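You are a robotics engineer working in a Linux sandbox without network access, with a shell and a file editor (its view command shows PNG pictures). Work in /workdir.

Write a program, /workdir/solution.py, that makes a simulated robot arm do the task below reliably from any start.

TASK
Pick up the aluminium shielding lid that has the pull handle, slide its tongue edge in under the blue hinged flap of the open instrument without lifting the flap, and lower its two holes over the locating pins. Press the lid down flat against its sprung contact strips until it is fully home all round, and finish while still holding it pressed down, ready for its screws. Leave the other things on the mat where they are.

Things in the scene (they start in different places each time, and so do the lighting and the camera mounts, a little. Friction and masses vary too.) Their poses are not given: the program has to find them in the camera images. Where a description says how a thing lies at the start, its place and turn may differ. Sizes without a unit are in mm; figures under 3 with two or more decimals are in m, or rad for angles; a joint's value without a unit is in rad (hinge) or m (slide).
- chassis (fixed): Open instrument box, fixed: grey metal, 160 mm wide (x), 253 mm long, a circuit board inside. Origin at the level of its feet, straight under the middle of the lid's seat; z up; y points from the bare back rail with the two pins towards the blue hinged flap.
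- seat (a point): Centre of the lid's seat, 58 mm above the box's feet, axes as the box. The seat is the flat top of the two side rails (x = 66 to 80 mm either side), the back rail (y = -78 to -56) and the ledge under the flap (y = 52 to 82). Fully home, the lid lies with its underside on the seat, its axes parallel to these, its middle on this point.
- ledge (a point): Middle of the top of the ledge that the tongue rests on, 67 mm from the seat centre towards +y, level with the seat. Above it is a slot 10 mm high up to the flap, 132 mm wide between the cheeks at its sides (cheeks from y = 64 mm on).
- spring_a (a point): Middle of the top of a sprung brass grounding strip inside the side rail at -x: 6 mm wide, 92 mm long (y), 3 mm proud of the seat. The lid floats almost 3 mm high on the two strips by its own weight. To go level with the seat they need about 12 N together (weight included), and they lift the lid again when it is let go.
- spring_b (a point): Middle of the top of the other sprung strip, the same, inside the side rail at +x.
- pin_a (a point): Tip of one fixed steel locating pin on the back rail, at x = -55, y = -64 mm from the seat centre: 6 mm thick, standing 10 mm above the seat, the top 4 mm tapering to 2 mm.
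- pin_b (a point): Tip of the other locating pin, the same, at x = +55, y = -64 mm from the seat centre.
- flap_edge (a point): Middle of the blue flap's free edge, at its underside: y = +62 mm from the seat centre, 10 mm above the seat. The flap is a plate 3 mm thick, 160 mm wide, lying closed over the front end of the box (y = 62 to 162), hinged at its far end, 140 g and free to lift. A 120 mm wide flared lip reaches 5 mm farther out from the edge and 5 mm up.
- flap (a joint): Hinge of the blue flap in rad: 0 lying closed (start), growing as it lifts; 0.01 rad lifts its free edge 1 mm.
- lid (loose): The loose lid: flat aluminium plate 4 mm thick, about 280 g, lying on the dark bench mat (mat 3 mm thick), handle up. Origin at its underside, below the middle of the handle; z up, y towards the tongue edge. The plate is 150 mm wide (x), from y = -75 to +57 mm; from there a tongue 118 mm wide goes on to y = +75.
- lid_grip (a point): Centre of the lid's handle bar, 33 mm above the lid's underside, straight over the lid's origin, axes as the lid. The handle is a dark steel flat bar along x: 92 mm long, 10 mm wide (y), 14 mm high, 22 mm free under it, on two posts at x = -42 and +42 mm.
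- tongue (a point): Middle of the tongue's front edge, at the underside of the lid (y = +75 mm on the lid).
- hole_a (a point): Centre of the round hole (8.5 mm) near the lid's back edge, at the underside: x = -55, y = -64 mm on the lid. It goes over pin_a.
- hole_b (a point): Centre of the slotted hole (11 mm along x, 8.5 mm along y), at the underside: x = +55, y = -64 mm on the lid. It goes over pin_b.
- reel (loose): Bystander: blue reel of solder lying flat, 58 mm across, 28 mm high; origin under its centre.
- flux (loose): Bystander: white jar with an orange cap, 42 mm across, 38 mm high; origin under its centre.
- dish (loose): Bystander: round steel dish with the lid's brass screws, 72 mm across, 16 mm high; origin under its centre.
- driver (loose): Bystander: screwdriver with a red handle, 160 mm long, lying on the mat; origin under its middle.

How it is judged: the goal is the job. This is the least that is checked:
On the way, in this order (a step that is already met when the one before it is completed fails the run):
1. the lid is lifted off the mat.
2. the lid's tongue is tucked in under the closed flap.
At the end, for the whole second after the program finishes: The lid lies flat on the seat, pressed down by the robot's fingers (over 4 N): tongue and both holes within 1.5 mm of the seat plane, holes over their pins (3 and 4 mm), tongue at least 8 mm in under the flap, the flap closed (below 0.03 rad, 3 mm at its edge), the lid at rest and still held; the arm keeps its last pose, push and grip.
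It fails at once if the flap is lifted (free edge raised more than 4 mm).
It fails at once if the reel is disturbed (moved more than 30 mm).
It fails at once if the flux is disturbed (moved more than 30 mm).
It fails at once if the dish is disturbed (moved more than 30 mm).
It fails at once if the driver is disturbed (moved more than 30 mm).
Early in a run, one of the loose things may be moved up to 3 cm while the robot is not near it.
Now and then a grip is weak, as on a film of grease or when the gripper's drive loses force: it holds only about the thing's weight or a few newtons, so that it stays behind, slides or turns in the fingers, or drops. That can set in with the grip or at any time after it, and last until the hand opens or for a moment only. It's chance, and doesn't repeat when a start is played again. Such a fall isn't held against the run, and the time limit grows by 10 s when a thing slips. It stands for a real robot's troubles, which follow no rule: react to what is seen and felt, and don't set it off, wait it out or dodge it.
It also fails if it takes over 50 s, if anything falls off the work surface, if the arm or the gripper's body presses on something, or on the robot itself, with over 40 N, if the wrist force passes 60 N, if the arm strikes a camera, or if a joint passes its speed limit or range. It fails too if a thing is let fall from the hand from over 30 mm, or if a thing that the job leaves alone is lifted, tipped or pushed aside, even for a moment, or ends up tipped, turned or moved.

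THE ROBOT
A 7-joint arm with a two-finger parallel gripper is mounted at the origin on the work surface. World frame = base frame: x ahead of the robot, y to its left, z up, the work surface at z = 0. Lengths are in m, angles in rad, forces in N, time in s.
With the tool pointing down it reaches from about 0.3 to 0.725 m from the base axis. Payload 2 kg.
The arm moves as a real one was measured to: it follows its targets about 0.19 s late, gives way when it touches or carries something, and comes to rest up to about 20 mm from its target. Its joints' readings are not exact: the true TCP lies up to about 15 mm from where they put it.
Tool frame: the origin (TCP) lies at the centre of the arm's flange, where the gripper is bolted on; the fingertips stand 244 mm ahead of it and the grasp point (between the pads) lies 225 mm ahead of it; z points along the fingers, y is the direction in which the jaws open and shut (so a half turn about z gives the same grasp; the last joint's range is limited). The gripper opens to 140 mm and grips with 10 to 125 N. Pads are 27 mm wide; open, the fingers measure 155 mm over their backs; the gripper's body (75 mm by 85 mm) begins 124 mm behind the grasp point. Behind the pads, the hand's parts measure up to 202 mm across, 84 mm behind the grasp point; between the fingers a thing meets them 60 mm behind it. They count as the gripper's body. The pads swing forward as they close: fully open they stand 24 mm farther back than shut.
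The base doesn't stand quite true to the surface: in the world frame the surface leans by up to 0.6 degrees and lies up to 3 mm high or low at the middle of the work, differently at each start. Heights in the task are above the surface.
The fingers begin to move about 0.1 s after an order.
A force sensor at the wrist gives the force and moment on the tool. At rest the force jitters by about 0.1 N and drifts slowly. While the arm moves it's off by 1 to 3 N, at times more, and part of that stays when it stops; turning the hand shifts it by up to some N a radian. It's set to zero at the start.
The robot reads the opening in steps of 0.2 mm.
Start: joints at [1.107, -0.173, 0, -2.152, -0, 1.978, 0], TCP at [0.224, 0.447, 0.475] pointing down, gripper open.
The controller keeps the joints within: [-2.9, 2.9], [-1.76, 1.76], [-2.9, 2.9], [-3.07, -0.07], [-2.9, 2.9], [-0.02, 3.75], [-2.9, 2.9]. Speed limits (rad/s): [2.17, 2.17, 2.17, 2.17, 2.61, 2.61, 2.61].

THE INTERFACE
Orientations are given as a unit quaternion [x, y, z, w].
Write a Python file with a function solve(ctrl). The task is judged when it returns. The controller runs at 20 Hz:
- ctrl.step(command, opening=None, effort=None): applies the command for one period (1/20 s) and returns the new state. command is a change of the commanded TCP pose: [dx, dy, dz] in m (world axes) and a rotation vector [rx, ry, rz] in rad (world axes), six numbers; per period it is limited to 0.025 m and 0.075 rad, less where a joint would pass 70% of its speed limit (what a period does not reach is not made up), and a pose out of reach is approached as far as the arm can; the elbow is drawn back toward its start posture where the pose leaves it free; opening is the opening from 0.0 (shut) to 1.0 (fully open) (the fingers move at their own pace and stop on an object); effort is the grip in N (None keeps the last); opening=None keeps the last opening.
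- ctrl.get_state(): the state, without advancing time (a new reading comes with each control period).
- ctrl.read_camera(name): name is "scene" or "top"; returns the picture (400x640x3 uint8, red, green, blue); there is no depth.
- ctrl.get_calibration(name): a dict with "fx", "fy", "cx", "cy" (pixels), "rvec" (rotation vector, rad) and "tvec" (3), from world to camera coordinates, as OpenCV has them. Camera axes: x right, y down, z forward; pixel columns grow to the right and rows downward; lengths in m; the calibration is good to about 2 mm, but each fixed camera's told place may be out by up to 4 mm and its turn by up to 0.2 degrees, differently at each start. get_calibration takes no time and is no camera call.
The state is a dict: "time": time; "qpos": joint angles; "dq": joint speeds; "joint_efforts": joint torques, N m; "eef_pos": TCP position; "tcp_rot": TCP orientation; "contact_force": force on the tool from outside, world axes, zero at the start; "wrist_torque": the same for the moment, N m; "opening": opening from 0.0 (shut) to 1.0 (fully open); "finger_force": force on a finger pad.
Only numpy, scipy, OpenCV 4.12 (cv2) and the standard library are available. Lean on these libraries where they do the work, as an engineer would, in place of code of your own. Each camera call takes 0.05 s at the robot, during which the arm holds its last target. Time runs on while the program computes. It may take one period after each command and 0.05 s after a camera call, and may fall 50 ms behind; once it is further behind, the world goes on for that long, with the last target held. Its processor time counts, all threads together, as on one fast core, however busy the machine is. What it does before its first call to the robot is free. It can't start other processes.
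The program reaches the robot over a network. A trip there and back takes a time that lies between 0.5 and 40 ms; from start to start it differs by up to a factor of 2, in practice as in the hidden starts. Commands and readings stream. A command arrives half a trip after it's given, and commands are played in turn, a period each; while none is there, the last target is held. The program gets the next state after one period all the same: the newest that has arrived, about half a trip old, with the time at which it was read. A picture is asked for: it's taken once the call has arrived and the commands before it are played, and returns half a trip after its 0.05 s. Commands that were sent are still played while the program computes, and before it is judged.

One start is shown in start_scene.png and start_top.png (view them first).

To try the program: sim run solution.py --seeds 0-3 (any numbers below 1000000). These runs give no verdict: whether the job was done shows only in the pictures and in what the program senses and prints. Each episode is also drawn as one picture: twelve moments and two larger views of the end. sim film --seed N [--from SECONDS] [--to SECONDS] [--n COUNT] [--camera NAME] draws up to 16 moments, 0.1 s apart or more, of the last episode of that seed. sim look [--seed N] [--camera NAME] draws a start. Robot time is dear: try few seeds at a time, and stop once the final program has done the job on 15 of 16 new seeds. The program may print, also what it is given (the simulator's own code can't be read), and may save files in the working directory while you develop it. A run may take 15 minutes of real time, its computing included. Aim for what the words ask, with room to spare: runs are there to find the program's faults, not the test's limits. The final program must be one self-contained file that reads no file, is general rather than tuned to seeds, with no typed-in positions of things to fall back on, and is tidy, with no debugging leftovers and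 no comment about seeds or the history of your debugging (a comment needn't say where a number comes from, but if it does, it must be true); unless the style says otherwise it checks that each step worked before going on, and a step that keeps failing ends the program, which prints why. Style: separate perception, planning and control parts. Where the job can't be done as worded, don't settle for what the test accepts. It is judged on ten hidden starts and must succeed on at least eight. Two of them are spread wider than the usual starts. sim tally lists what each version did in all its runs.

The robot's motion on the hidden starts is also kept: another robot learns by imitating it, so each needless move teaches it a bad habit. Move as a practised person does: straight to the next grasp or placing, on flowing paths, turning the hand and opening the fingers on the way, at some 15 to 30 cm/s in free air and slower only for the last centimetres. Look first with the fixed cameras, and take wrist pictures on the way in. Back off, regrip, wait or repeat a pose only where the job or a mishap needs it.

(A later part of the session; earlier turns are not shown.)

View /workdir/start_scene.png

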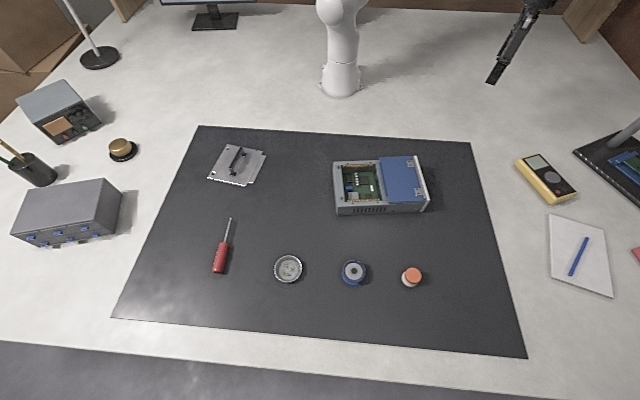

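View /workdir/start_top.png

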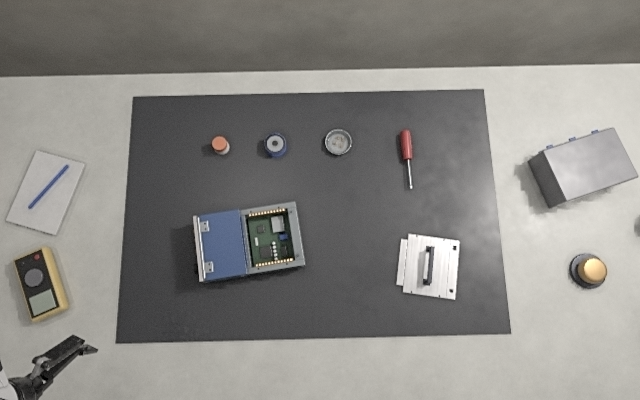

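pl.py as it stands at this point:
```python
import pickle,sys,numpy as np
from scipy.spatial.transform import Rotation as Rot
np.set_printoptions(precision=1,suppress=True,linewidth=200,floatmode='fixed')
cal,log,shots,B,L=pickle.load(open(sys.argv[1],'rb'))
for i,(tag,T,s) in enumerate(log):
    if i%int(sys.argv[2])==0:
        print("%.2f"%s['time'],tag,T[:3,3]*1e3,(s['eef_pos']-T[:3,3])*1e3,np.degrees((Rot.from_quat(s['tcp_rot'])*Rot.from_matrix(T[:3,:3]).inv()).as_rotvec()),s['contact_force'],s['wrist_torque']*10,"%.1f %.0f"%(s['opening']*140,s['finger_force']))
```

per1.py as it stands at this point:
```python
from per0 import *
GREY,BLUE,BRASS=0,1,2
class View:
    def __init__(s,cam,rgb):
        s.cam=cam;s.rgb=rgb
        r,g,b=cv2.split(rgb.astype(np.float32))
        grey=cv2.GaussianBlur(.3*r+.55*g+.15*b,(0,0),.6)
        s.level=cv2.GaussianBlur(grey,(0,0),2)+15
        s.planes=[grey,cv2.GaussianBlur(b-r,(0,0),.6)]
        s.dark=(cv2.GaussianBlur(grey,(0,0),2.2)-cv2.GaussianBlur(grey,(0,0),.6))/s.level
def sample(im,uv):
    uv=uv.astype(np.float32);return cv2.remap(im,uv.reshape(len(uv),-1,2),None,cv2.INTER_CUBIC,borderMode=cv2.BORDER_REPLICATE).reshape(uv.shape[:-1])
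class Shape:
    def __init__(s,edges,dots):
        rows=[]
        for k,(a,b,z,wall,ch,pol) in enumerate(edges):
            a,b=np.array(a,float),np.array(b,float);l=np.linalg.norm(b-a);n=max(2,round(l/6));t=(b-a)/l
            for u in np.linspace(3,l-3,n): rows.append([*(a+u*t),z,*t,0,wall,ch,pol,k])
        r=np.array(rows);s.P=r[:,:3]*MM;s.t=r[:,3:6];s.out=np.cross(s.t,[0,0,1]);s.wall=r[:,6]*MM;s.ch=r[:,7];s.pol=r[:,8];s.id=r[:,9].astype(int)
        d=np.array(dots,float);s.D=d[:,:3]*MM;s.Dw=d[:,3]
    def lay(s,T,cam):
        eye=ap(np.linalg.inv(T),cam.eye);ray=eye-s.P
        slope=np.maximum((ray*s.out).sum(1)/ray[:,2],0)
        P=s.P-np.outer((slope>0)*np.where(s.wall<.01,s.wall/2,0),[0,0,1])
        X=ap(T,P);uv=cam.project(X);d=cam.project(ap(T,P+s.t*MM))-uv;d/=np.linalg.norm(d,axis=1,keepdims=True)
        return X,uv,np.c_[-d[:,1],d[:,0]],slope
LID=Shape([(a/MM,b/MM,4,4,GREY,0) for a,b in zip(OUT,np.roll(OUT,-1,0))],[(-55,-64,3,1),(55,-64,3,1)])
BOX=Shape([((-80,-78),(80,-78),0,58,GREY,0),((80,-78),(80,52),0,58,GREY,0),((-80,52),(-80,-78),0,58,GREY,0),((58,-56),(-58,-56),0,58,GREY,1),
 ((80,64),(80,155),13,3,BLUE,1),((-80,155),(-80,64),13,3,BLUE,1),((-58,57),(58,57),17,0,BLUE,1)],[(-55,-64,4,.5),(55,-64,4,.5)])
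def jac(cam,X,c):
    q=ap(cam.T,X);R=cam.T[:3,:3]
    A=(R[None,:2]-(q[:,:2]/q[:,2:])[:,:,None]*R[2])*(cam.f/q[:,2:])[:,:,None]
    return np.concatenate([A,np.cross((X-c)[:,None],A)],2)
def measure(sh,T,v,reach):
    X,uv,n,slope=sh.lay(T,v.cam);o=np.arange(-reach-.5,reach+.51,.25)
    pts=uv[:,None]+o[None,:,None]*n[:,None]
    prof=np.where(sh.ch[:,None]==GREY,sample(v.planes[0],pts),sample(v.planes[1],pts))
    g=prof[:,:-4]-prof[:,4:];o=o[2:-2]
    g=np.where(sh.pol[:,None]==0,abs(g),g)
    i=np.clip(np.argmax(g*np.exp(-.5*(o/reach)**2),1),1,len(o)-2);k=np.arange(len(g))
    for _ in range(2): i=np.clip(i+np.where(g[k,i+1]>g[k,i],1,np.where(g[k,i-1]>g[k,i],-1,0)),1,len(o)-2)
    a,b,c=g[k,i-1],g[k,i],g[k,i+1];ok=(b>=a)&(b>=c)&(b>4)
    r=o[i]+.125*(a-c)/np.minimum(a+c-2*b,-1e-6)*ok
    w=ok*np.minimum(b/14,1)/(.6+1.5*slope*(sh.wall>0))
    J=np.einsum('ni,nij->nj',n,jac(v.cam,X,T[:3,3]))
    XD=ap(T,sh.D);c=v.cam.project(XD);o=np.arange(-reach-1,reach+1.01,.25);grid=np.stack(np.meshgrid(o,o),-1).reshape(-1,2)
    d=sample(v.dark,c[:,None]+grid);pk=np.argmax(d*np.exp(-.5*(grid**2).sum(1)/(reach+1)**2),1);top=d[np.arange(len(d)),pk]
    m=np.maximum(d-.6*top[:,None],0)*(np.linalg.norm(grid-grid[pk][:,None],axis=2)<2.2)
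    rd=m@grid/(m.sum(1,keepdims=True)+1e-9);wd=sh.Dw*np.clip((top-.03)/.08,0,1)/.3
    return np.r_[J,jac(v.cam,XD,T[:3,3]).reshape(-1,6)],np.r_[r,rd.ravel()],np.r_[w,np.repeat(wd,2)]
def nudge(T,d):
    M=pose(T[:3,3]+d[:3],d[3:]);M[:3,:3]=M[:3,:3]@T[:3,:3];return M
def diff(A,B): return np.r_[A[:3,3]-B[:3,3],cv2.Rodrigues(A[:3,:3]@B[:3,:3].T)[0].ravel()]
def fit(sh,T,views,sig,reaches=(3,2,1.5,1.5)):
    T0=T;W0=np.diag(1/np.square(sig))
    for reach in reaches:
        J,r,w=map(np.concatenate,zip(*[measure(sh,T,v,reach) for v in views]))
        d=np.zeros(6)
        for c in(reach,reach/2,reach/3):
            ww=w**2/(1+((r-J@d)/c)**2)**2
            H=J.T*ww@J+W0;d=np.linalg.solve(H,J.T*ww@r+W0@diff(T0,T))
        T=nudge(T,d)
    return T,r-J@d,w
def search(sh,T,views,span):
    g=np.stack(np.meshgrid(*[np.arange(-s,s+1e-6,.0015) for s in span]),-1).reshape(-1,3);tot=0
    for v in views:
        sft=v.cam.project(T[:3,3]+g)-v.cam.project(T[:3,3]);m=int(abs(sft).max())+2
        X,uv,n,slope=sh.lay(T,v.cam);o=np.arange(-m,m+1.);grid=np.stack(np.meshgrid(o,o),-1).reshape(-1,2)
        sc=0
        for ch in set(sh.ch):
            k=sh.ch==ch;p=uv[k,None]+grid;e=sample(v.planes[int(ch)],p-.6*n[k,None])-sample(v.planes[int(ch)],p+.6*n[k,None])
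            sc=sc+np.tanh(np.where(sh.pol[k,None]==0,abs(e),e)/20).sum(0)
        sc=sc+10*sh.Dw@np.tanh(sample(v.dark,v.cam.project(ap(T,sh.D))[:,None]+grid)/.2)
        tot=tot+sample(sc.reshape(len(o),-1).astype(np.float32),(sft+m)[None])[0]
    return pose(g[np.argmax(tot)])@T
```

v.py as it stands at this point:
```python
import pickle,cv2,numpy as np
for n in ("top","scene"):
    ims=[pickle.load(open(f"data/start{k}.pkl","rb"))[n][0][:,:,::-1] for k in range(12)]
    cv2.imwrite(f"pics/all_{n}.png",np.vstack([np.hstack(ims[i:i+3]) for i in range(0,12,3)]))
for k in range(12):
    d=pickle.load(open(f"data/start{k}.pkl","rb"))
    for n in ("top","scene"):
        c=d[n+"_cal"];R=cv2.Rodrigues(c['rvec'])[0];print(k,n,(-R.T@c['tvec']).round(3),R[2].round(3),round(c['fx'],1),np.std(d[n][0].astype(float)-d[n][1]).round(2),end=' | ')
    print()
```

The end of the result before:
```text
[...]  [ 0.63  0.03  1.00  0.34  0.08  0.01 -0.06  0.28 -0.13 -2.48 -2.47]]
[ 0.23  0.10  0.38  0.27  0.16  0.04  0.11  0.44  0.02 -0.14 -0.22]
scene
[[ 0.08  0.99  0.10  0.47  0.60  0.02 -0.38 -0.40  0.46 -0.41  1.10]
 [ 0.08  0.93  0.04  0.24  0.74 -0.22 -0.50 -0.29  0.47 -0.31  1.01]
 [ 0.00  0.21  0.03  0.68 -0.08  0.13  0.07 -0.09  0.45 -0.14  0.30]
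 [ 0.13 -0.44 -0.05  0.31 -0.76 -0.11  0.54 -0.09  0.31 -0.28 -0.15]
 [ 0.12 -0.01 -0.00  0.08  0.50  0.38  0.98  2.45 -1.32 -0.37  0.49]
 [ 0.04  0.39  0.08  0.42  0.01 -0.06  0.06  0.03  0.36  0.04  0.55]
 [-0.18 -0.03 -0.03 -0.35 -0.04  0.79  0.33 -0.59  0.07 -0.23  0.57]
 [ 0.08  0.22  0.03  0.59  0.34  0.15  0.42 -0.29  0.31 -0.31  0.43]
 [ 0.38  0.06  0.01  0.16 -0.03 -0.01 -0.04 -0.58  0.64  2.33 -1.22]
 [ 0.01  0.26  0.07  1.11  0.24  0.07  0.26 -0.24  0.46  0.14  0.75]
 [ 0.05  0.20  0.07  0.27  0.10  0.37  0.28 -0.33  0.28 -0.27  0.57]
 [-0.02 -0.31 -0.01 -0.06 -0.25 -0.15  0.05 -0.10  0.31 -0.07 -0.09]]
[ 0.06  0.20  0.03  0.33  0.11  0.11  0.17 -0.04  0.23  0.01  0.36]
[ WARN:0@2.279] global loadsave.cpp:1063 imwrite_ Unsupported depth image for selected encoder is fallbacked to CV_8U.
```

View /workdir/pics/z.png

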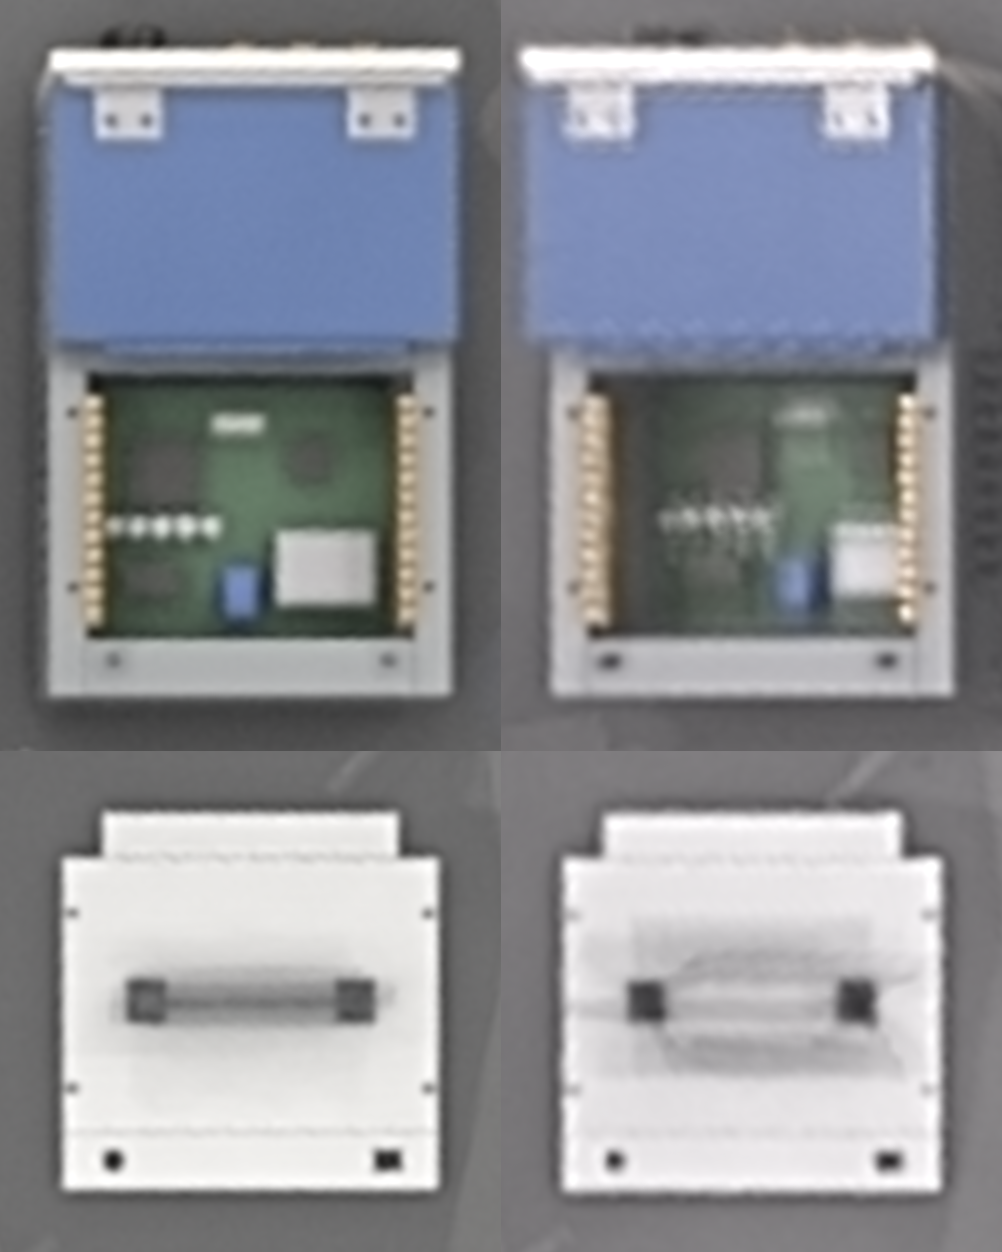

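```bash
cd /workdir; cat > kin.py <<'E'
import numpy as np
DH=[(0,.333,0),(0,0,-1),(0,.316,1),(.0825,0,1),(-.0825,.384,-1),(0,0,1),(.088,.107,1)]
def frames(q):
    T=np.eye(4);o=[]
    for (a,d,k),t in zip(DH,q):
        ca,sa=(1,0) if k==0 else (0,k);c,s=np.cos(t),np.sin(t)
        T=T@np.array([[c,-s,0,a],[s*ca,c*ca,-sa,-sa*d],[s*sa,c*sa,ca,ca*d],[0,0,0,1]]);o.append(T)
    return o
E
cat > e2.py <<'E'
import numpy as np
from scipy.spatial.transform import Rotation as Rot
np.set_printoptions(precision=3,suppress=True,linewidth=200)
def solve(ctrl):
    s=ctrl.get_state();p0=s['eef_pos'];y=1.107
    def go(dp,dy,n):
        nonlocal y
        for i in range(n):
            s=ctrl.step(np.r_[np.array(dp)/n,0,0,dy/n],opening=.4);y+=dy/n
            if i%8==7 or i==n-1:
                R=Rot.from_quat(s['tcp_rot']).as_matrix();print("%.2f cmd %.2f got %.2f"%(s['time'],y,np.arctan2(R[1,0],R[0,0])),s['qpos'],s['eef_pos'])
    go(np.array([.5,-.32,.36])-p0,1.0,64);go([0,0,0],0,8);go([0,0,0],.7,32);go([0,0,0],0,24)
    go([0,0,0],-5.9,96);go([0,0,0],0,8);go([0,0,0],-1,40);go([0,0,0],0,24)
E
sim run e2.py --seeds 6-6; python3 -c "
from kin import *;import pickle
cal,log,shots,B,L=pickle.load(open('data/e1_0.pkl','rb'))
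for t,i,s in shots: print(t,s['qpos'].round(3),(frames(s['qpos'])[-1][:3,3]-s['eef_pos']).round(5),frames(s['qpos'])[-1][:3,0].round(3))
"
```

```text
seed 6: ran (16.11 s)
  peaks (forces smoothed over 0.04 s; joint_speed as a share of its limit): {'wrist_N': 2.11, 'joint_speed': 0.7}
  printed:
    0.39 cmd 1.23 got 1.15 [ 1.093 -0.213 -0.049 -2.222 -0.005  1.979 -0.105] [0.243 0.416 0.462]
    0.79 cmd 1.36 got 1.27 [ 1.011 -0.39  -0.162 -2.413 -0.062  1.991 -0.38 ] [0.284 0.313 0.451]
    1.19 cmd 1.48 got 1.39 [ 0.898 -0.526 -0.279 -2.55  -0.149  2.001 -0.671] [0.317 0.214 0.437]
    1.59 cmd 1.61 got 1.52 [ 0.753 -0.589 -0.403 -2.612 -0.24   2.018 -0.995] [0.35  0.115 0.423]
    1.99 cmd 1.73 got 1.65 [ 0.609 -0.584 -0.534 -2.617 -0.304  2.065 -1.344] [0.376 0.018 0.41 ]
    2.39 cmd 1.86 got 1.78 [ 0.502 -0.473 -0.666 -2.551 -0.313  2.14  -1.712] [ 0.403 -0.076  0.395]
    2.79 cmd 1.98 got 1.90 [ 0.432 -0.254 -0.789 -2.402 -0.187  2.206 -2.129] [ 0.435 -0.17   0.382]
    3.19 cmd 2.11 got 2.02 [ 0.282  0.052 -0.807 -2.184  0.086  2.221 -2.597] [ 0.468 -0.265  0.372]
    3.59 cmd 2.11 got 2.09 [ 0.087  0.25  -0.689 -2.021  0.181  2.217 -2.783] [ 0.494 -0.317  0.355]
    3.99 cmd 2.28 got 2.17 [-0.043  0.252 -0.547 -2.002  0.157  2.216 -2.843] [ 0.501 -0.316  0.35 ]
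    4.39 cmd 2.46 got 2.31 [-0.548  0.233 -0.016 -1.994  0.004  2.216 -2.872] [ 0.503 -0.317  0.344]
    4.79 cmd 2.63 got 2.43 [-1.122  0.253  0.59  -1.994 -0.182  2.194 -2.873] [ 0.501 -0.316  0.354]
    5.19 cmd 2.81 got 2.61 [-1.535  0.394  1.053 -1.994 -0.44   2.14  -2.873] [ 0.498 -0.313  0.352]
    5.59 cmd 2.81 got 2.69 [-1.656  0.514  1.204 -1.981 -0.569  2.098 -2.876] [ 0.498 -0.316  0.351]
    5.99 cmd 2.81 got 2.69 [-1.657  0.518  1.21  -1.978 -0.57   2.095 -2.876] [ 0.499 -0.316  0.352]
    6.39 cmd 2.81 got 2.69 [-1.657  0.518  1.21  -1.978 -0.57   2.095 -2.876] [ 0.499 -0.316  0.352]
    6.79 cmd 2.32 got 2.50 [-1.655  0.516  1.199 -1.975 -0.55   2.095 -2.699] [ 0.498 -0.319  0.351]
    7.19 cmd 1.82 got 2.02 [-1.52   0.423  1.026 -1.972 -0.39   2.13  -2.327] [ 0.498 -0.322  0.345]
    7.59 cmd 1.33 got 1.53 [-1.343  0.334  0.825 -1.972 -0.268  2.156 -1.915] [ 0.5   -0.322  0.348]
    7.99 cmd 0.84 got 1.03 [-1.186  0.291  0.652 -1.972 -0.193  2.171 -1.474] [ 0.501 -0.323  0.349]
    8.39 cmd 0.35 got 0.54 [-1.053  0.267  0.508 -1.972 -0.143  2.181 -1.016] [ 0.502 -0.323  0.35 ]
    8.79 cmd -0.14 got 0.05 [-0.941  0.253  0.39  -1.972 -0.108  2.187 -0.549] [ 0.502 -0.324  0.35 ]
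    9.19 cmd -0.63 got -0.44 [-0.848  0.245  0.291 -1.972 -0.083  2.191 -0.074] [ 0.503 -0.324  0.351]
    9.59 cmd -1.13 got -0.93 [-0.769  0.24   0.208 -1.972 -0.065  2.192  0.405] [ 0.503 -0.324  0.351]
    9.99 cmd -1.62 got -1.42 [-0.702  0.237  0.138 -1.972 -0.05   2.193  0.886] [ 0.503 -0.324  0.351]
    10.39 cmd -2.11 got -1.92 [-0.646  0.236  0.079 -1.972 -0.037  2.193  1.369] [ 0.503 -0.324  0.351]
    10.79 cmd -2.60 got -2.41 [-0.598  0.236  0.028 -1.972 -0.026  2.193  1.853] [ 0.503 -0.324  0.35 ]
    11.19 cmd -3.09 got -2.90 [-0.558  0.236 -0.014 -1.972 -0.014  2.193  2.337] [ 0.503 -0.324  0.35 ]
    11.59 cmd -3.09 got 3.13 [-0.541  0.236 -0.031 -1.972 -0.008  2.193  2.585] [ 0.503 -0.324  0.351]
    11.99 cmd -3.29 got 3.03 [-0.538  0.236 -0.035 -1.972 -0.005  2.193  2.689] [ 0.503 -0.324  0.351]
    12.39 cmd -3.49 got 2.83 [-0.421  0.236 -0.163 -1.973  0.037  2.193  2.851] [ 0.501 -0.326  0.352]
    12.79 cmd -3.69 got 2.68 [ 0.114  0.285 -0.733 -1.991  0.244  2.182  2.866] [ 0.496 -0.323  0.353]
    13.19 cmd -3.89 got 2.48 [ 0.482  0.467 -1.162 -1.992  0.541  2.105  2.866] [ 0.492 -0.321  0.35 ]
    13.59 cmd -4.09 got 2.27 [ 0.617  0.758 -1.418 -1.963  0.879  1.91   2.867] [ 0.487 -0.324  0.352]
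    13.99 cmd -4.09 got 2.18 [ 0.637  1.057 -1.561 -1.917  1.091  1.729  2.871] [ 0.496 -0.323  0.35 ]
    14.39 cmd -4.09 got 2.18 [ 0.64   1.076 -1.57  -1.914  1.094  1.723  2.873] [ 0.497 -0.322  0.351]
    14.79 cmd -4.09 got 2.18 [ 0.64   1.076 -1.571 -1.914  1.094  1.722  2.873] [ 0.497 -0.322  0.351]
seed 6 drawn, picture: /workdir/pics/film_14_6.png
1 run
start [ 1.107 -0.171  0.    -2.153  0.     1.978  0.   ] [-0.e+00 -0.e+00 -3.e-05] [ 0.447  0.894 -0.004]
above [-0.145  0.195 -0.308 -2.171  0.094  2.356  0.11 ] [ 0.e+00  0.e+00 -3.e-05] [ 0.811 -0.585 -0.   ]
touch [-0.333  0.304 -0.118 -2.17   0.071  2.464  0.115] [-0.e+00  0.e+00 -3.e-05] [ 0.816 -0.578 -0.008]
closed [-0.377  0.303 -0.075 -2.163  0.048  2.466  0.127] [ 0.e+00  0.e+00 -3.e-05] [ 0.818 -0.576 -0.   ]
lift [-0.397  0.148 -0.056 -2.108  0.03   2.263  0.14 ] [ 0.e+00  0.e+00 -3.e-05] [ 0.819 -0.574  0.004]
hover [ 0.081  0.096  0.146 -2.17  -0.181  2.24   0.274] [ 0.e+00 -0.e+00 -3.e-05] [0.998 0.067 0.003]
hover2 [ 2.270e-01  1.110e-01 -1.000e-03 -2.148e+00 -1.810e-01  2.230e+00
  2.740e-01] [ 0.e+00 -0.e+00 -3.e-05] [0.998 0.065 0.003]
hover3 [ 2.290e-01  1.110e-01 -1.000e-03 -2.142e+00 -1.810e-01  2.224e+00
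  2.740e-01] [ 0.e+00 -0.e+00 -3.e-05] [0.998 0.067 0.002]
t2 [ 0.238  0.154 -0.015 -2.169 -0.181  2.294  0.276] [ 0.e+00 -0.e+00 -3.e-05] [0.998 0.07  0.001]
```

```bash
cd /workdir; cat > solution.py <<'E'
"""Fit the shielding lid into the open instrument and hold it pressed home.

Perception fits the known outlines of the box and the lid to both fixed cameras.
Planning lays smooth paths for the hand or the lid's tongue relative to those things.
Control closes a loop round the soft arm, on position in free air and on force in contact.
Poses are 4x4 matrices; small changes of pose are [dx, dy, dz, rx, ry, rz] in world axes.
"""
import cv2
import numpy as np
from scipy.interpolate import BSpline
from scipy.spatial.transform import Rotation

cv2.setNumThreads(1)
MM = 1e-3
PERIOD = 0.05


class StepFailed(Exception):
    """A step did not have the effect it should have."""


# ---------------------------------------------------------------- geometry

def pose(position=(0, 0, 0), rotvec=(0, 0, 0)):
    T = np.eye(4)
    T[:3, :3] = cv2.Rodrigues(np.array(rotvec, float))[0]
    T[:3, 3] = position
    return T


def inv(T):
    return np.linalg.inv(T)


def apply(T, points):
    return np.asarray(points) @ T[:3, :3].T + T[:3, 3]


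def nudge(T, change):
    out = pose(T[:3, 3] + change[:3], change[3:])
    out[:3, :3] = out[:3, :3] @ T[:3, :3]
    return out


def difference(A, B):
    """The change that nudges B into A."""
    return np.r_[A[:3, 3] - B[:3, 3], Rotation.from_matrix(A[:3, :3] @ B[:3, :3].T).as_rotvec()]


def to_coords(T):
    """[x, y, z, yaw, pitch (about x), roll (about y)] of a pose."""
    return np.r_[T[:3, 3], Rotation.from_matrix(T[:3, :3]).as_euler("ZXY")]


def from_coords(c):
    return pose(c[:3], Rotation.from_euler("ZXY", c[3:]).as_rotvec())


def yaw_of(T):
    return np.arctan2(T[1, 0], T[0, 0])


def wrap(angle):
    return (angle + np.pi) % (2 * np.pi) - np.pi


def grid(*axes):
    return np.stack(np.meshgrid(*axes), -1).reshape(-1, len(axes))


# ---------------------------------------------------------------- the things and the robot

MAT_TOP = 3 * MM
SEAT_HEIGHT = MAT_TOP + 58 * MM
LID_OUTLINE = np.array([(-75, -75), (75, -75), (75, 57), (59, 57), (59, 75), (-59, 75), (-59, 57), (-75, 57)])
TONGUE = pose((0, 75 * MM, 0))
HOLES = np.array([(-55, -64, 0), (55, -64, 0)]) * MM
GRIP = pose((0, 0, 31 * MM))
SCREW_HOLES = [(x, y) for x in (-71, 71) for y in (-35, 35)]

# The hand frame sits between the pads, with z up the fingers.
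HAND_IN_TCP = pose((0, 0, 0.225), (np.pi, 0, 0))
LINKS = [(0, 0.333, 0), (0, 0, -1), (0, 0.316, 1), (0.0825, 0, 1), (-0.0825, 0.384, -1), (0, 0, 1), (0.088, 0.107, 1)]
JOINT_BIAS = np.zeros(7)


def link_frames(q):
    """Poses of the seven links (modified Denavit-Hartenberg); the last is the TCP."""
    T, frames = np.eye(4), []
    for (a, d, twist), angle in zip(LINKS, q):
        ca, sa, c, s = 1 - abs(twist), twist, np.cos(angle), np.sin(angle)
        T = T @ np.array([[c, -s, 0, a], [s * ca, c * ca, -sa, -sa * d], [s * sa, c * sa, ca, ca * d], [0, 0, 0, 1]])
        frames.append(T)
    return frames


def arm_spheres(frames):
    """Rows [x, y, z, radius] that roughly fill the forearm and the hand."""
    elbow, wrist, tcp = frames[3][:3, 3], frames[4][:3, 3], frames[6]
    rows = [[*(wrist + u * (elbow - wrist)), 0.08] for u in np.linspace(0, 1, 7)]
    hand = [(0, 0, z, 0.052) for z in (-0.18, -0.14, -0.1, -0.06, -0.02)]
    hand += [(0, 0, z, 0.042) for z in (0.02, 0.06)] + [(0.045, -0.045, -0.03, 0.04)]
    hand += [(0, side * y, z, 0.024) for side in (-1, 1)
             for y, z in ((0.05, 0.09), (0.045, 0.12), (0.015, 0.11), (0.03, 0.15), (0.015, 0.18), (0.01, 0.21))]
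    return np.array(rows + [[*apply(tcp, h[:3]), h[3]] for h in hand])


# ---------------------------------------------------------------- perception

GREY, BLUE = 0, 1


class Camera:
    def __init__(self, name, calibration):
        c = calibration
        self.name = name
        self.K = np.array([[c["fx"], 0, c["cx"]], [0, c["fy"], c["cy"]], [0, 0, 1]])
        self.from_world = pose(np.ravel(c["tvec"]), np.ravel(c["rvec"]))

    @property
    def eye(self):
        return inv(self.from_world)[:3, 3]

    def project(self, points):
        p = apply(self.from_world, points) @ self.K.T
        return p[..., :2] / p[..., 2:]

    def jacobian(self, points, centre):
        """Pixel motion of points for a change of pose about centre."""
        p, R = apply(self.from_world, points), self.from_world[:3, :3]
        shift = (R[:2] - (p[:, :2] / p[:, 2:])[:, :, None] * R[2]) * (np.diag(self.K)[:2] / p[:, 2:])[:, :, None]
        return np.concatenate([shift, np.cross((points - centre)[:, None], shift)], 2)

    def rectify(self, image, plane, window, step):
        """The picture as seen square-on to a pose's xy plane; window is (x0, y0, x1, y1)."""
        x0, y0, x1, y1 = window
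        H = self.K @ (self.from_world @ plane)[:3, [0, 1, 3]] @ np.array([[step, 0, x0], [0, step, y0], [0, 0, 1]])
        size = round((x1 - x0) / step) + 1, round((y1 - y0) / step) + 1
        return cv2.warpPerspective(image, H, size, flags=cv2.INTER_LINEAR | cv2.WARP_INVERSE_MAP,
                                   borderMode=cv2.BORDER_REPLICATE)


class View:
    """One picture, filtered for edges and dark spots, and where the arm was in it."""

    def __init__(self, camera, rgb, spheres):
        self.camera, self.rgb, self.spheres = camera, rgb, spheres
        red, green, blue = cv2.split(rgb.astype(np.float32))
        self.grey = cv2.GaussianBlur(0.3 * red + 0.55 * green + 0.15 * blue, (0, 0), 0.6)
        self.channels = [self.grey, cv2.GaussianBlur(blue - red, (0, 0), 0.6)]
        around = cv2.GaussianBlur(self.grey, (0, 0), 2.0)
        self.spots = (around - self.grey) / (around + 15)

    def sees(self, points):
        eye = self.camera.eye
        rays = (points - eye) / np.linalg.norm(points - eye, axis=1, keepdims=True)
        centres = self.spheres[:, :3] - eye
        miss = (centres ** 2).sum(1) - (rays @ centres.T) ** 2
        return (miss > self.spheres[:, 3] ** 2).all(1)


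def sample(image, pixels):
    pixels = pixels.astype(np.float32)
    return cv2.remap(image, pixels, None, cv2.INTER_CUBIC, borderMode=cv2.BORDER_REPLICATE)


class Shape:
    """Straight edges and dark spots of a thing (in mm), and their fit to pictures.

    An edge is (start, end, z, height of the wall below it, channel), with the face on its left.
    A spot is (x, y, z, weight).
    """

    def __init__(self, edges, spots):
        rows = []
        for start, end, z, wall, channel in edges:
            run = np.subtract(end, start)
            length = np.linalg.norm(run)
            for s in np.linspace(3, length - 3, max(2, round(length / 6))):
                rows.append([*(start + s * run / length), z, *(run / length), 0, wall, channel])
        rows, spots = np.array(rows), np.array(spots, float)
        self.points, self.along, self.wall, self.channel = rows[:, :3] * MM, rows[:, 3:6], rows[:, 6] * MM, rows[:, 7]
        self.spots, self.spot_weight = spots[:, :3] * MM, spots[:, 3]

    def _edges(self, T, view):
        """World points, pixels, outward pixel normals and weights of the edge samples."""
        rays = apply(inv(T), view.camera.eye) - self.points
        wall_seen = np.maximum((rays * np.cross(self.along, [0, 0, 1])).sum(1) / rays[:, 2], 0)
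        # A thin wall that faces the camera blurs into its edge, so aim at its middle.
        drop = (wall_seen > 0) * (self.wall < 10 * MM) * self.wall / 2
        local = self.points - np.outer(drop, [0, 0, 1])
        world = apply(T, local)
        pixels = view.camera.project(world)
        tangent = view.camera.project(apply(T, local + self.along * MM)) - pixels
        tangent /= np.linalg.norm(tangent, axis=1, keepdims=True)
        return world, pixels, tangent[:, ::-1] * [-1, 1], view.sees(world) / (1 + 2.5 * wall_seen)

    def _profiles(self, view, pixels):
        out = np.empty(pixels.shape[:2], np.float32)
        for channel in np.unique(self.channel):
            rows = self.channel == channel
            out[rows] = sample(view.channels[int(channel)], pixels[rows])
        return out

    def _contrast(self, step):
        return np.where(self.channel[:, None] == GREY, abs(step), step)

    def _measure_edges(self, T, view, reach):
        world, pixels, normal, weight = self._edges(T, view)
        offsets = np.arange(-reach - 0.5, reach + 0.51, 0.25)
        profile = self._profiles(view, pixels[:, None] + offsets[:, None] * normal[:, None])
        contrast, offsets = self._contrast(profile[:, :-4] - profile[:, 4:]), offsets[2:-2]
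        before, here, after = contrast[:, :-2], contrast[:, 1:-1], contrast[:, 2:]
        peaks = here * (here >= before) * (here >= after) * (here > 4)
        best = np.arange(len(peaks)), np.argmax(peaks * np.exp(-0.5 * (offsets[1:-1] / reach) ** 2), 1)
        bend = np.minimum(before + after - 2 * here, -1e-6)[best]
        residual = offsets[1:-1][best[1]] + np.clip(0.125 * (before - after)[best] / bend, -0.25, 0.25)
        J = np.einsum("ni,nij->nj", normal, view.camera.jacobian(world, T[:3, 3]))
        return J, residual, weight / 0.6, np.minimum(peaks[best] / 14, 1)

    def _measure_spots(self, T, view, reach):
        world = apply(T, self.spots)
        axis = np.arange(-reach - 1, reach + 1.01, 0.25)
        offsets = grid(axis, axis)
        dark = sample(view.spots, view.camera.project(world)[:, None] + offsets)
        best = np.argmax(dark * np.exp(-0.5 * (offsets ** 2).sum(1) / reach ** 2), 1)
        depth = dark[np.arange(len(dark)), best]
        mass = np.maximum(dark - 0.6 * depth[:, None], 0) * (np.linalg.norm(offsets - offsets[best, None], axis=2) < 2.2)
        residual = mass @ offsets / (mass.sum(1, keepdims=True) + 1e-9)
        J = view.camera.jacobian(world, T[:3, 3]).reshape(-1, 6)
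        weight, found = self.spot_weight * view.sees(world) / 0.3, np.clip((depth - 0.02) / 0.06, 0, 1)
        return J, residual.ravel(), np.repeat(weight, 2), np.repeat(found, 2)

    def refine(self, T, views, spread, reaches=(2.5, 1.5, 1.5)):
        """Robust least squares from T, held to it by spread; also the share of features that match."""
        guess, prior = T, np.diag(1 / np.square(spread))
        for reach in reaches:
            parts = [measure(T, view, reach) for view in views for measure in (self._measure_edges, self._measure_spots)]
            J, residual, weight, found = map(np.concatenate, zip(*parts))
            change = np.zeros(6)
            for scale in (reach, reach / 2, reach / 2.5):
                w = (weight * found / (1 + ((residual - J @ change) / scale) ** 2)) ** 2
                change = np.linalg.solve(J.T * w @ J + prior, J.T * w @ residual + prior @ difference(guess, T))
            T = nudge(T, change)
        matched = found * np.exp(-((residual - J @ change) / 0.8) ** 2)
        return T, weight @ matched / (weight.sum() + 10)

    def shift_to_match(self, T, views, span):
        """T shifted by up to span along each world axis to where the pictures match best."""
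        shifts = grid(*[np.linspace(-s, s, 2 * round(s / (2 * MM)) + 1) for s in span])
        total = np.zeros(len(shifts))
        for view in views:
            moved = view.camera.project(T[:3, 3] + shifts) - view.camera.project(T[:3, 3])
            half = int(abs(moved).max()) + 2
            axis = np.arange(-half, half + 1.0)
            offsets = grid(axis, axis)
            _, pixels, normal, weight = self._edges(T, view)
            inside, outside = (self._profiles(view, (pixels + side * normal)[:, None] + offsets) for side in (-0.6, 0.6))
            score = weight @ np.tanh(self._contrast(inside - outside) / 20)
            spots = apply(T, self.spots)
            dark = sample(view.spots, view.camera.project(spots)[:, None] + offsets)
            score += 10 * (self.spot_weight ** 2 * view.sees(spots)) @ np.tanh(dark / 0.2)
            total += sample(score.reshape(len(axis), -1).astype(np.float32), (moved + half)[None])[0]
        return pose(shifts[np.argmax(total)]) @ T


LID = Shape([(a, b, 4, 4, GREY) for a, b in zip(LID_OUTLINE, np.roll(LID_OUTLINE, -1, 0))],
            [(x, -64, 3, 1.0) for x in (-55, 55)] + [(x, y, 4, 0.5) for x, y in SCREW_HOLES])
BOX = Shape([((-80, -78), (80, -78), 0, 58, GREY), ((80, -78), (80, 52), 0, 58, GREY),
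             ((-80, 52), (-80, -78), 0, 58, GREY), ((58, -56), (-58, -56), 0, 58, GREY),
             ((80, 64), (80, 155), 13, 3, BLUE), ((-80, 155), (-80, 64), 13, 3, BLUE)],
            [(x, -64, 4, 0.5) for x in (-55, 55)] + [(x, y, 0, 0.8) for x, y in SCREW_HOLES])

WORKSPACE = (0.15, -0.65, 0.9, 0.65)
LEVEL = [0.02, 0.02, 1e-5, 1e-5, 1e-5, 0.1]
GOOD_MATCH = 0.45
TEMPLATE_STEP = 4 * MM


def band_pass(image):
    return cv2.GaussianBlur(image, (0, 0), 0.8) - cv2.GaussianBlur(image, (0, 0), 3)


def lid_template(yaw):
    """The lid from above: bright plate, dark handle and holes."""
    half, fine = 29, 4
    image = np.zeros(((2 * half + 1) * fine,) * 2, np.uint8)
    turn = pose(rotvec=(0, 0, yaw))[:2, :2]
    patches = [(LID_OUTLINE, 255), (np.array([(-48, -7), (48, -7), (48, 7), (-48, 7)]), 80)]
    patches += [(hole[:2] / MM + np.array([(-4, -4), (4, -4), (4, 4), (-4, 4)]), 0) for hole in HOLES]
    for corners, shade in patches:
        pixels = (corners @ turn.T * MM / TEMPLATE_STEP + half + 0.5) * fine - 0.5
        cv2.fillPoly(image, [np.round(pixels * 16).astype(np.int32)], shade, shift=4)
    return band_pass(cv2.resize(image, None, fx=1 / fine, fy=1 / fine, interpolation=cv2.INTER_AREA).astype(np.float32))


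LID_TEMPLATES = [(yaw, lid_template(yaw)) for yaw in np.linspace(-np.pi, np.pi, 60, endpoint=False)]


def lid_candidates(view, height, window=WORKSPACE):
    """Likely poses of a lid lying level at this height, best first."""
    flat = view.camera.rectify(view.grey, pose((0, 0, height + 4 * MM)), window, TEMPLATE_STEP)
    flat = band_pass(np.log(flat + 20))
    found = []
    for yaw, template in LID_TEMPLATES:
        _, score, _, corner = cv2.minMaxLoc(cv2.matchTemplate(flat, template, cv2.TM_CCOEFF_NORMED))
        found.append((score, *(window[:2] + (np.array(corner) + len(template) // 2) * TEMPLATE_STEP), yaw))
    distinct = []
    for _, x, y, yaw in sorted(found, reverse=True):
        if len(distinct) < 3 and all(abs(wrap(yaw - yaw_of(T))) > 0.3 for T in distinct):
            distinct.append(pose((x, y, height), (0, 0, yaw)))
    return distinct


def seat_candidates(view):
    """Poses of the seat beside the largest blue patches, taken for the flap."""
    step = 2 * MM
    flat = view.camera.rectify(view.channels[BLUE], pose((0, 0, SEAT_HEIGHT + 13 * MM)), WORKSPACE, step)
    for threshold in (30, 15):
        mask = cv2.morphologyEx((flat > threshold).astype(np.uint8), cv2.MORPH_OPEN, np.ones((9, 9), np.uint8))
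        for contour in cv2.findContours(mask, cv2.RETR_EXTERNAL, cv2.CHAIN_APPROX_SIMPLE)[0]:
            centre, (width, length), degrees = cv2.minAreaRect(contour)
            if 0.010 < width * length * step ** 2 < 0.026:
                yaw = np.radians(degrees) + (np.pi / 2 if width < length else 0)
                for turn in (yaw, yaw + np.pi):
                    flap = pose((*(WORKSPACE[:2] + np.array(centre) * step), SEAT_HEIGHT), (0, 0, turn))
                    yield flap @ pose((0, -110 * MM, 0))


def best_fit(shape, guesses, views, span, spread):
    fits = [shape.refine(shape.shift_to_match(T, views, span), views, spread) for T in guesses]
    return max(fits, key=lambda fit: fit[1], default=(None, 0.0))


class Eyes:
    """Both cameras, brought to agree on the box so that the lid is measured against it."""

    def __init__(self, ctrl, arm):
        self.ctrl, self.arm = ctrl, arm
        self.cameras = {name: Camera(name, ctrl.get_calibration(name)) for name in ("top", "scene")}

    def look(self, names=("top", "scene")):
        pictures = [self.ctrl.read_camera(name) for name in names]
        self.arm.refresh()
        spheres = arm_spheres(self.arm.frames)
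        return [View(self.cameras[name], rgb, spheres) for name, rgb in zip(names, pictures)]

    def find_seat(self, views):
        top, scene = views
        by_top, match_top = best_fit(BOX, seat_candidates(top), [top], (0.01, 0.01, 0), LEVEL)
        if match_top < GOOD_MATCH:
            raise StepFailed("the instrument box is not to be seen")
        by_scene, match_scene = best_fit(BOX, [by_top], [scene], (0.022, 0.014, 0), LEVEL)
        if match_scene < GOOD_MATCH / 2:
            raise StepFailed("the two cameras do not agree on the instrument box")
        seat = nudge(by_top, 0.35 * difference(by_scene, by_top))
        for view, seen in ((top, by_top), (scene, by_scene)):
            view.camera.from_world = view.camera.from_world @ seen @ inv(seat)
        return seat

    def find_lid(self, views):
        lid, match = best_fit(LID, lid_candidates(views[0], MAT_TOP), views[:1], (0.006, 0.006, 0), LEVEL)
        if match < GOOD_MATCH:
            raise StepFailed("the lid is not to be seen")
        return lid

    def recheck_lid(self, lid):
        """The lying lid's pose from one new picture, in case it has been moved."""
        views = self.look(["scene"])
        seen, match = LID.refine(lid, views, LEVEL)
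        if match < 0.6:
            x, y, z = lid[:3, 3]
            guesses = lid_candidates(views[0], z, (x - 0.16, y - 0.16, x + 0.16, y + 0.16))
            seen, match = max((seen, match), best_fit(LID, guesses[:2], views, (0.006, 0.006, 0), LEVEL), key=lambda f: f[1])
        return seen if match > GOOD_MATCH and np.linalg.norm(difference(seen, lid) * [1, 1, 1, 0, 0, 0.1]) > 6 * MM else lid

    def measure_held_lid(self, in_hand, span):
        """The lid's pose in the world, looked for near where the hand should have it."""
        views = self.look()
        guess = self.arm.hand @ in_hand
        lid, match = best_fit(LID, [guess], views, (span,) * 3, [0.005, 0.005, 0.005, 0.02, 0.02, 0.02])
        if match < GOOD_MATCH:
            raise StepFailed("the lid is not where the hand should have it")
        return lid


# ---------------------------------------------------------------- planning

CRUISE = 0.28
ACCELERATION = 0.5
TURN_RATE = 1.15
WRIST_RANGE = 2.85
TILT = -0.15
HOVER = np.array([0, 42 * MM, 14 * MM, 0, TILT, 0])


class Path:
    """A timed spline over pose coordinates, from rest to rest."""

    def __init__(self, control_points, speed=CRUISE, acceleration=ACCELERATION, turn_rate=TURN_RATE):
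        degree = min(3, len(control_points) - 1)
        knots = np.r_[[0] * degree, np.linspace(0, 1, len(control_points) - degree + 1), [1] * degree]
        self.coords = BSpline(knots, np.array(control_points), degree)(np.linspace(0, 1, 200))
        steps = np.diff(self.coords, axis=0)
        shift, turn = np.linalg.norm(steps[:, :3], axis=1), np.linalg.norm(steps[:, 3:], axis=1)
        length = np.maximum(shift, turn * speed / turn_rate) + 1e-9
        done = np.cumsum(length) - length / 2
        pace = np.minimum(speed, np.sqrt(2 * acceleration * np.minimum(done, length.sum() - done)))
        self.times = np.r_[0, np.cumsum(length / pace)]
        self.duration = self.times[-1]

    def at(self, t):
        return from_coords([np.interp(t, self.times, column) for column in self.coords.T])


def wrist_angle(position, hand_yaw):
    """The last joint's angle for an upright hand, with the elbow up."""
    return wrap(np.arctan2(position[1], position[0]) - hand_yaw)


def choose_grip(lid, seat):
    """Of the two ways round to hold the handle, the one that turns the wrist least."""
    def strain(turn):
        return max(abs(wrist_angle(T[:3, 3], yaw_of(T) + turn)) for T in (lid, seat))
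    return GRIP @ pose(rotvec=(0, 0, min((0, np.pi), key=strain)))


def start_coords(anchor, tool, hand, wrist_now):
    """The tool's coordinates in the anchor's frame, its yaw unwound so that going to zero suits the wrist."""
    start = to_coords(inv(anchor) @ hand @ tool)
    goal = anchor @ inv(tool)
    bearing_change = np.arctan2(goal[1, 3], goal[0, 3]) - np.arctan2(hand[1, 3], hand[0, 3])
    turn = bearing_change - (wrist_angle(goal[:3, 3], yaw_of(goal)) - wrist_now)
    start[3] = wrap(start[3] + turn) - turn
    return start


def reach_path(start):
    """From anywhere down onto the handle, arriving along the fingers; coordinates are the lid's."""
    distance = np.linalg.norm(start[:2])
    height = np.clip(0.03 + 0.4 * distance, min(start[2], 0.04), 0.16)
    between = start * 0.5
    between[2] = max(between[2] + height / 2, height)
    return Path([start, between, [0, 0, height, 0, 0, 0], [0, 0, height / 2, 0, 0, 0], [0, 0, height / 4, 0, 0, 0], np.zeros(6)])


def carry_path(start):
    """The lid's middle from where it lies, up over the pins, to the hover; coordinates are the seat's."""
    end = to_coords(from_coords(HOVER) @ inv(TONGUE))
    height = max(0.055, start[2] + 0.02)
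    points = [start]
    for progress, z in ((0, (start[2] + height) / 2), (0, height), (0.35, height), (0.9, height)):
        point = start + progress * (end - start)
        point[2] = z
        points.append(point)
    points[-1][3:] = end[3:]
    return Path(points + [end])


# ---------------------------------------------------------------- control

LEAD = 0.13
GAIN = np.array([0.9, 0.9, 1.2, 0.6, 0.6, 0.6])
INTEGRAL_GAIN = np.array([3.0, 3.0, 4.0, 2.5, 2.5, 2.5])
FORCE_GAIN = 3.0 * MM
OPEN, SHUT = 0.42, 0.0
GRIP_FORCE = 100


class Arm:
    """Servos the hand frame; the arm alone lags, sags and sticks by many millimetres."""

    def __init__(self, ctrl):
        self.ctrl = ctrl
        self.opening = None
        self.refresh()
        self.command = self.target = self.hand
        self.trim = np.zeros(6)
        self.zero = np.zeros(6)
        self.recent = [self.wrench]

    def refresh(self, state=None):
        self.state = state = state or self.ctrl.get_state()
        self.time = state["time"]
        self.frames = link_frames(state["qpos"] + JOINT_BIAS)
        self.hand = self.frames[-1] @ HAND_IN_TCP
        force = np.array(state["contact_force"])
        moment = state["wrist_torque"] + np.cross(self.frames[-1][:3, 3] - self.hand[:3, 3], force)
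        self.wrench = np.r_[force, moment]

    def tare(self):
        self.zero = np.mean(self.recent, 0)

    @property
    def load(self):
        """Force and moment (about the grasp point) from outside since the last tare."""
        return np.mean(self.recent[-2:], 0) - self.zero

    @property
    def gap(self):
        return self.state["opening"] * 0.140

    @property
    def error(self):
        return difference(self.target, self.hand)

    def servo(self, target, ahead=None, push=None, give=()):
        """One period towards target. With push, height follows that downward force; axes in give are not trimmed."""
        self.target = target
        error = self.error
        rate = INTEGRAL_GAIN * np.clip(error, -0.01, 0.01) * [1, 1, 1, 0, 0, 0]
        rate[3:] = INTEGRAL_GAIN[3:] * np.clip(error[3:], -0.04, 0.04)
        rate[list(give)] = 0
        if push is not None:
            rate[2] = FORCE_GAIN * np.clip(self.load[2] - push, -12, 12)
        self.trim += rate * PERIOD
        wanted = nudge(target if ahead is None else ahead, GAIN * error + self.trim)
        to_tcp = inv(HAND_IN_TCP)
        step = difference(wanted @ to_tcp, self.command @ to_tcp)
        step[:3] /= max(1, np.linalg.norm(step[:3]) / 0.024)
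        step[3:] /= max(1, np.linalg.norm(step[3:]) / 0.072)
        self.command = nudge(self.command @ to_tcp, step) @ HAND_IN_TCP
        self.refresh(self.ctrl.step(step, opening=self.opening, effort=GRIP_FORCE))
        self.recent = self.recent[-5:] + [self.wrench]

    def follow(self, path, anchor, tool, **mode):
        """Move tool (a pose in the hand) along a path in the anchor's frame; yields the time left."""
        def hand_at(t):
            return anchor @ path.at(t) @ inv(tool)
        t = -LEAD
        while t < path.duration:
            before = self.time
            self.servo(hand_at(t), hand_at(t + LEAD), **mode)
            yield path.duration - t
            t += np.clip(self.time - before, PERIOD / 2, 2 * PERIOD)
        self.target = hand_at(t)

    def settle(self, tolerance, timeout, **mode):
        end = self.time + timeout
        while self.time < end and np.linalg.norm(self.error * [1, 1, 1, 0.07, 0.07, 0.07]) > tolerance:
            self.servo(self.target, **mode)


class Job:
    def __init__(self, ctrl):
        self.arm = Arm(ctrl)
        self.eyes = Eyes(ctrl, self.arm)
        self.seat = self.in_hand = None

    def tongue(self, hand=None):
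        """The tongue's coordinates in the seat's frame, by the joints."""
        return to_coords(inv(self.seat) @ (self.arm.hand if hand is None else hand) @ self.in_hand @ TONGUE)

    def measure(self, span):
        lid = self.eyes.measure_held_lid(self.in_hand, span)
        self.in_hand = inv(self.arm.hand) @ lid

    def check_grip(self):
        if self.arm.gap < 3 * MM:
            raise StepFailed("the lid has slipped out of the fingers")

    def pick(self, lid):
        arm = self.arm
        grip = choose_grip(lid, self.seat)
        anchor, tool = lid @ GRIP, inv(grip) @ GRIP
        arm.opening = OPEN
        path = reach_path(start_coords(anchor, tool, arm.target, arm.state["qpos"][6]))
        for left in arm.follow(path, anchor, tool):
            pass
        arm.settle(3 * MM, 0.5)
        arm.opening = SHUT
        for _ in range(11):
            arm.servo(arm.target, give=range(6))
        self.check_grip()
        self.in_hand = inv(grip)

    def carry(self):
        arm = self.arm
        path = carry_path(start_coords(self.seat, self.in_hand, arm.target, arm.state["qpos"][6]))
        for _ in arm.follow(path, self.seat, self.in_hand):
            self.check_grip()
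        arm.settle(2 * MM, 0.4)
        self.measure(24 * MM)

    def tuck(self):
        arm = self.arm
        tool = self.in_hand @ TONGUE
        arm.tare()
        way = [self.tongue(arm.target), [0, 48 * MM, 8 * MM, 0, TILT, 0], [0, 56 * MM, 4 * MM, 0, TILT, 0], [0, 57 * MM, -2 * MM, 0, TILT, 0]]
        for _ in arm.follow(Path(way, 0.04, 0.15), self.seat, tool):
            if arm.load[2] > 2.5:
                break
        way = [self.tongue(arm.target), [0, 75 * MM, 0, 0, TILT, 0]]
        way[1][2] = way[0][2]
        for _ in arm.follow(Path(way, 0.035, 0.15), self.seat, tool, push=3.5):
            pass
        arm.settle(1 * MM, 0.3, push=3.5)
        self.measure(4 * MM)

    def lower(self):
        arm = self.arm
        tool = self.in_hand @ TONGUE
        start = self.tongue(arm.target)
        way = [start, [0, 75 * MM, start[2], 0, TILT * 0.8, 0], [0, 75 * MM, start[2], 0, TILT * 0.6, 0], [0, 75 * MM, start[2], 0, 0, 0]]
        for _ in arm.follow(Path(way, 0.03, 0.1, 0.12), self.seat, tool, push=8):
            if self.tongue()[2] > 5 * MM:
                break
        self.measure(4 * MM)
        for _ in range(30):
            arm.servo(arm.target, push=26, give=range(6))
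        self.measure(4 * MM)

    def run(self):
        views = self.eyes.look()
        self.seat = self.eyes.find_seat(views)
        self.pick(self.eyes.find_lid(views))
        self.carry()
        self.tuck()
        self.lower()


def solve(ctrl):
    try:
        Job(ctrl).run()
    except StepFailed as failure:
        print("Stopped:", failure)
E
cat > harness.py <<'E'

# ---- dev logging
import pickle,os,sys,time as _t
np.set_printoptions(precision=1,suppress=True,linewidth=200,floatmode='fixed')
_solve=solve;LOG=[];SHOTS=[];MEAS=[];JOB=[];_bf=best_fit;MATCH=[]
def best_fit(*a,**k):
    r=_bf(*a,**k);MATCH.append(round(float(r[1]),2));return r
_ji=Job.__init__
def _init(s,c): JOB.append(s);_ji(s,c)
Job.__init__=_init
_m=Eyes.measure_held_lid
def _meas(s,in_hand,*a,**k):
    t=_t.process_time();rec=dict(in_hand=in_hand,shot=len(SHOTS),tag=phase());MEAS.append(rec)
    try: lid=_m(s,in_hand,*a,**k)
    finally: rec.update(q=s.arm.state['qpos'],hand=s.arm.hand,t=s.arm.time)
    rec['lid']=lid;seat=JOB[0].seat
    f=lambda T:to_coords(inv(seat)@T@TONGUE)*[1e3,1e3,1e3,57.3,57.3,57.3]
    print("%.2f"%s.arm.time,rec['tag'],"exp",f(s.arm.hand@in_hand),"seen",f(lid),MATCH[-1],"F",s.arm.load[:3],"M",s.arm.load[3:]*10,"cpu %.0f"%((_t.process_time()-t)*1e3));return lid
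Eyes.measure_held_lid=_meas
def phase():
    f=sys._getframe();n=[]
    while f:
        if isinstance(f.f_locals.get('self'),Job):n.append(f.f_code.co_name)
        f=f.f_back
    n=[x for x in n if x not in('run','attempt')]
    return n[-1] if n else '-'
class Wrap:
    def __init__(s,c):s.c=c
    def __getattr__(s,n):return getattr(s.c,n)
    def step(s,cmd,**k):
        j=JOB[0]
        if 'inject' in globals():k=inject(j,phase(),k)
        st=s.c.step(cmd,**k);a=j.arm
        LOG.append(dict(tag=phase(),s=st,target=a.target,command=a.command,zero=a.zero,in_hand=j.in_hand,trim=a.trim.copy()));return st
    def read_camera(s,n):
        im=s.c.read_camera(n);SHOTS.append((n,im,s.c.get_state()));return im
def solve(ctrl):
    try:_solve(Wrap(ctrl))
    finally:
        j=JOB[0];k=len([f for f in os.listdir('data') if f[:3]=='run'])
        ph=[(l['tag'],round(l['s']['time'],1)) for i,l in enumerate(LOG) if i==0 or LOG[i-1]['tag']!=l['tag']]
        print('log',k,'matches',MATCH,ph)
        pickle.dump(dict(log=LOG,shots=SHOTS,meas=MEAS,seat=j.seat,cal={n:ctrl.get_calibration(n) for n in('top','scene')},cams={n:c.from_world for n,c in j.eyes.cameras.items()}),open(f'data/run{k}.pkl','wb'))
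E
cat > dev.sh <<'E'
#!/bin/bash
cat solution.py harness.py $2 > dev.py; sim run dev.py --seeds $1
E
chmod +x dev.sh
cat > pl.py <<'E'
import pickle,sys
from solution import *
np.set_printoptions(precision=1,suppress=True,linewidth=220,floatmode='fixed')
d=pickle.load(open(f'data/run{sys.argv[1]}.pkl','rb'));t0,t1,n=map(float,sys.argv[2:5]);U=[1e3,1e3,1e3,57.3,57.3,57.3]
F=lambda a:'['+' '.join('%5.1f'%x for x in a)+']'
for i,l in enumerate(d['log']):
    s=l['s']
    if i%n or not t0<=s['time']<=t1:continue
    fr=link_frames(s['qpos']+JOINT_BIAS);h=fr[-1]@HAND_IN_TCP;f=s['contact_force']
    w=np.r_[f,s['wrist_torque']+np.cross(fr[-1][:3,3]-h[:3,3],f)]-l['zero']
    c=to_coords(h if l['in_hand'] is None else inv(d['seat'])@h@l['in_hand']@TONGUE)
    print("%5.2f"%s['time'],l['tag'][:5],F(c*U),'e',F(difference(l['target'],h)*U),'W',F(w*[1,1,1,10,10,10]),"%.1f %.0f"%(s['opening']*140,s['finger_force']))
E
cat > t3.py <<'E'
from solution import *
import pickle,time
for k in range(12):
    d=pickle.load(open(f"data/start{k}.pkl","rb"));t=time.process_time()
    V=[View(Camera(n,d[n+'_cal']),d[n][0],arm_spheres(link_frames(d['state']['qpos']))) for n in('top','scene')]
    S=Eyes.find_seat(None,V);L=Eyes.find_lid(None,V);t=time.process_time()-t
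    print(k,to_coords(S)[:4].round(3),to_coords(L)[:4].round(3),[round(sh.refine(T,[v],LEVEL)[1],2) for sh,T in((BOX,S),(LID,L)) for v in V],round(t,2))
E
python3 t3.py && ./dev.sh 3-3 && python3 pl.py 0 0 50 2
```

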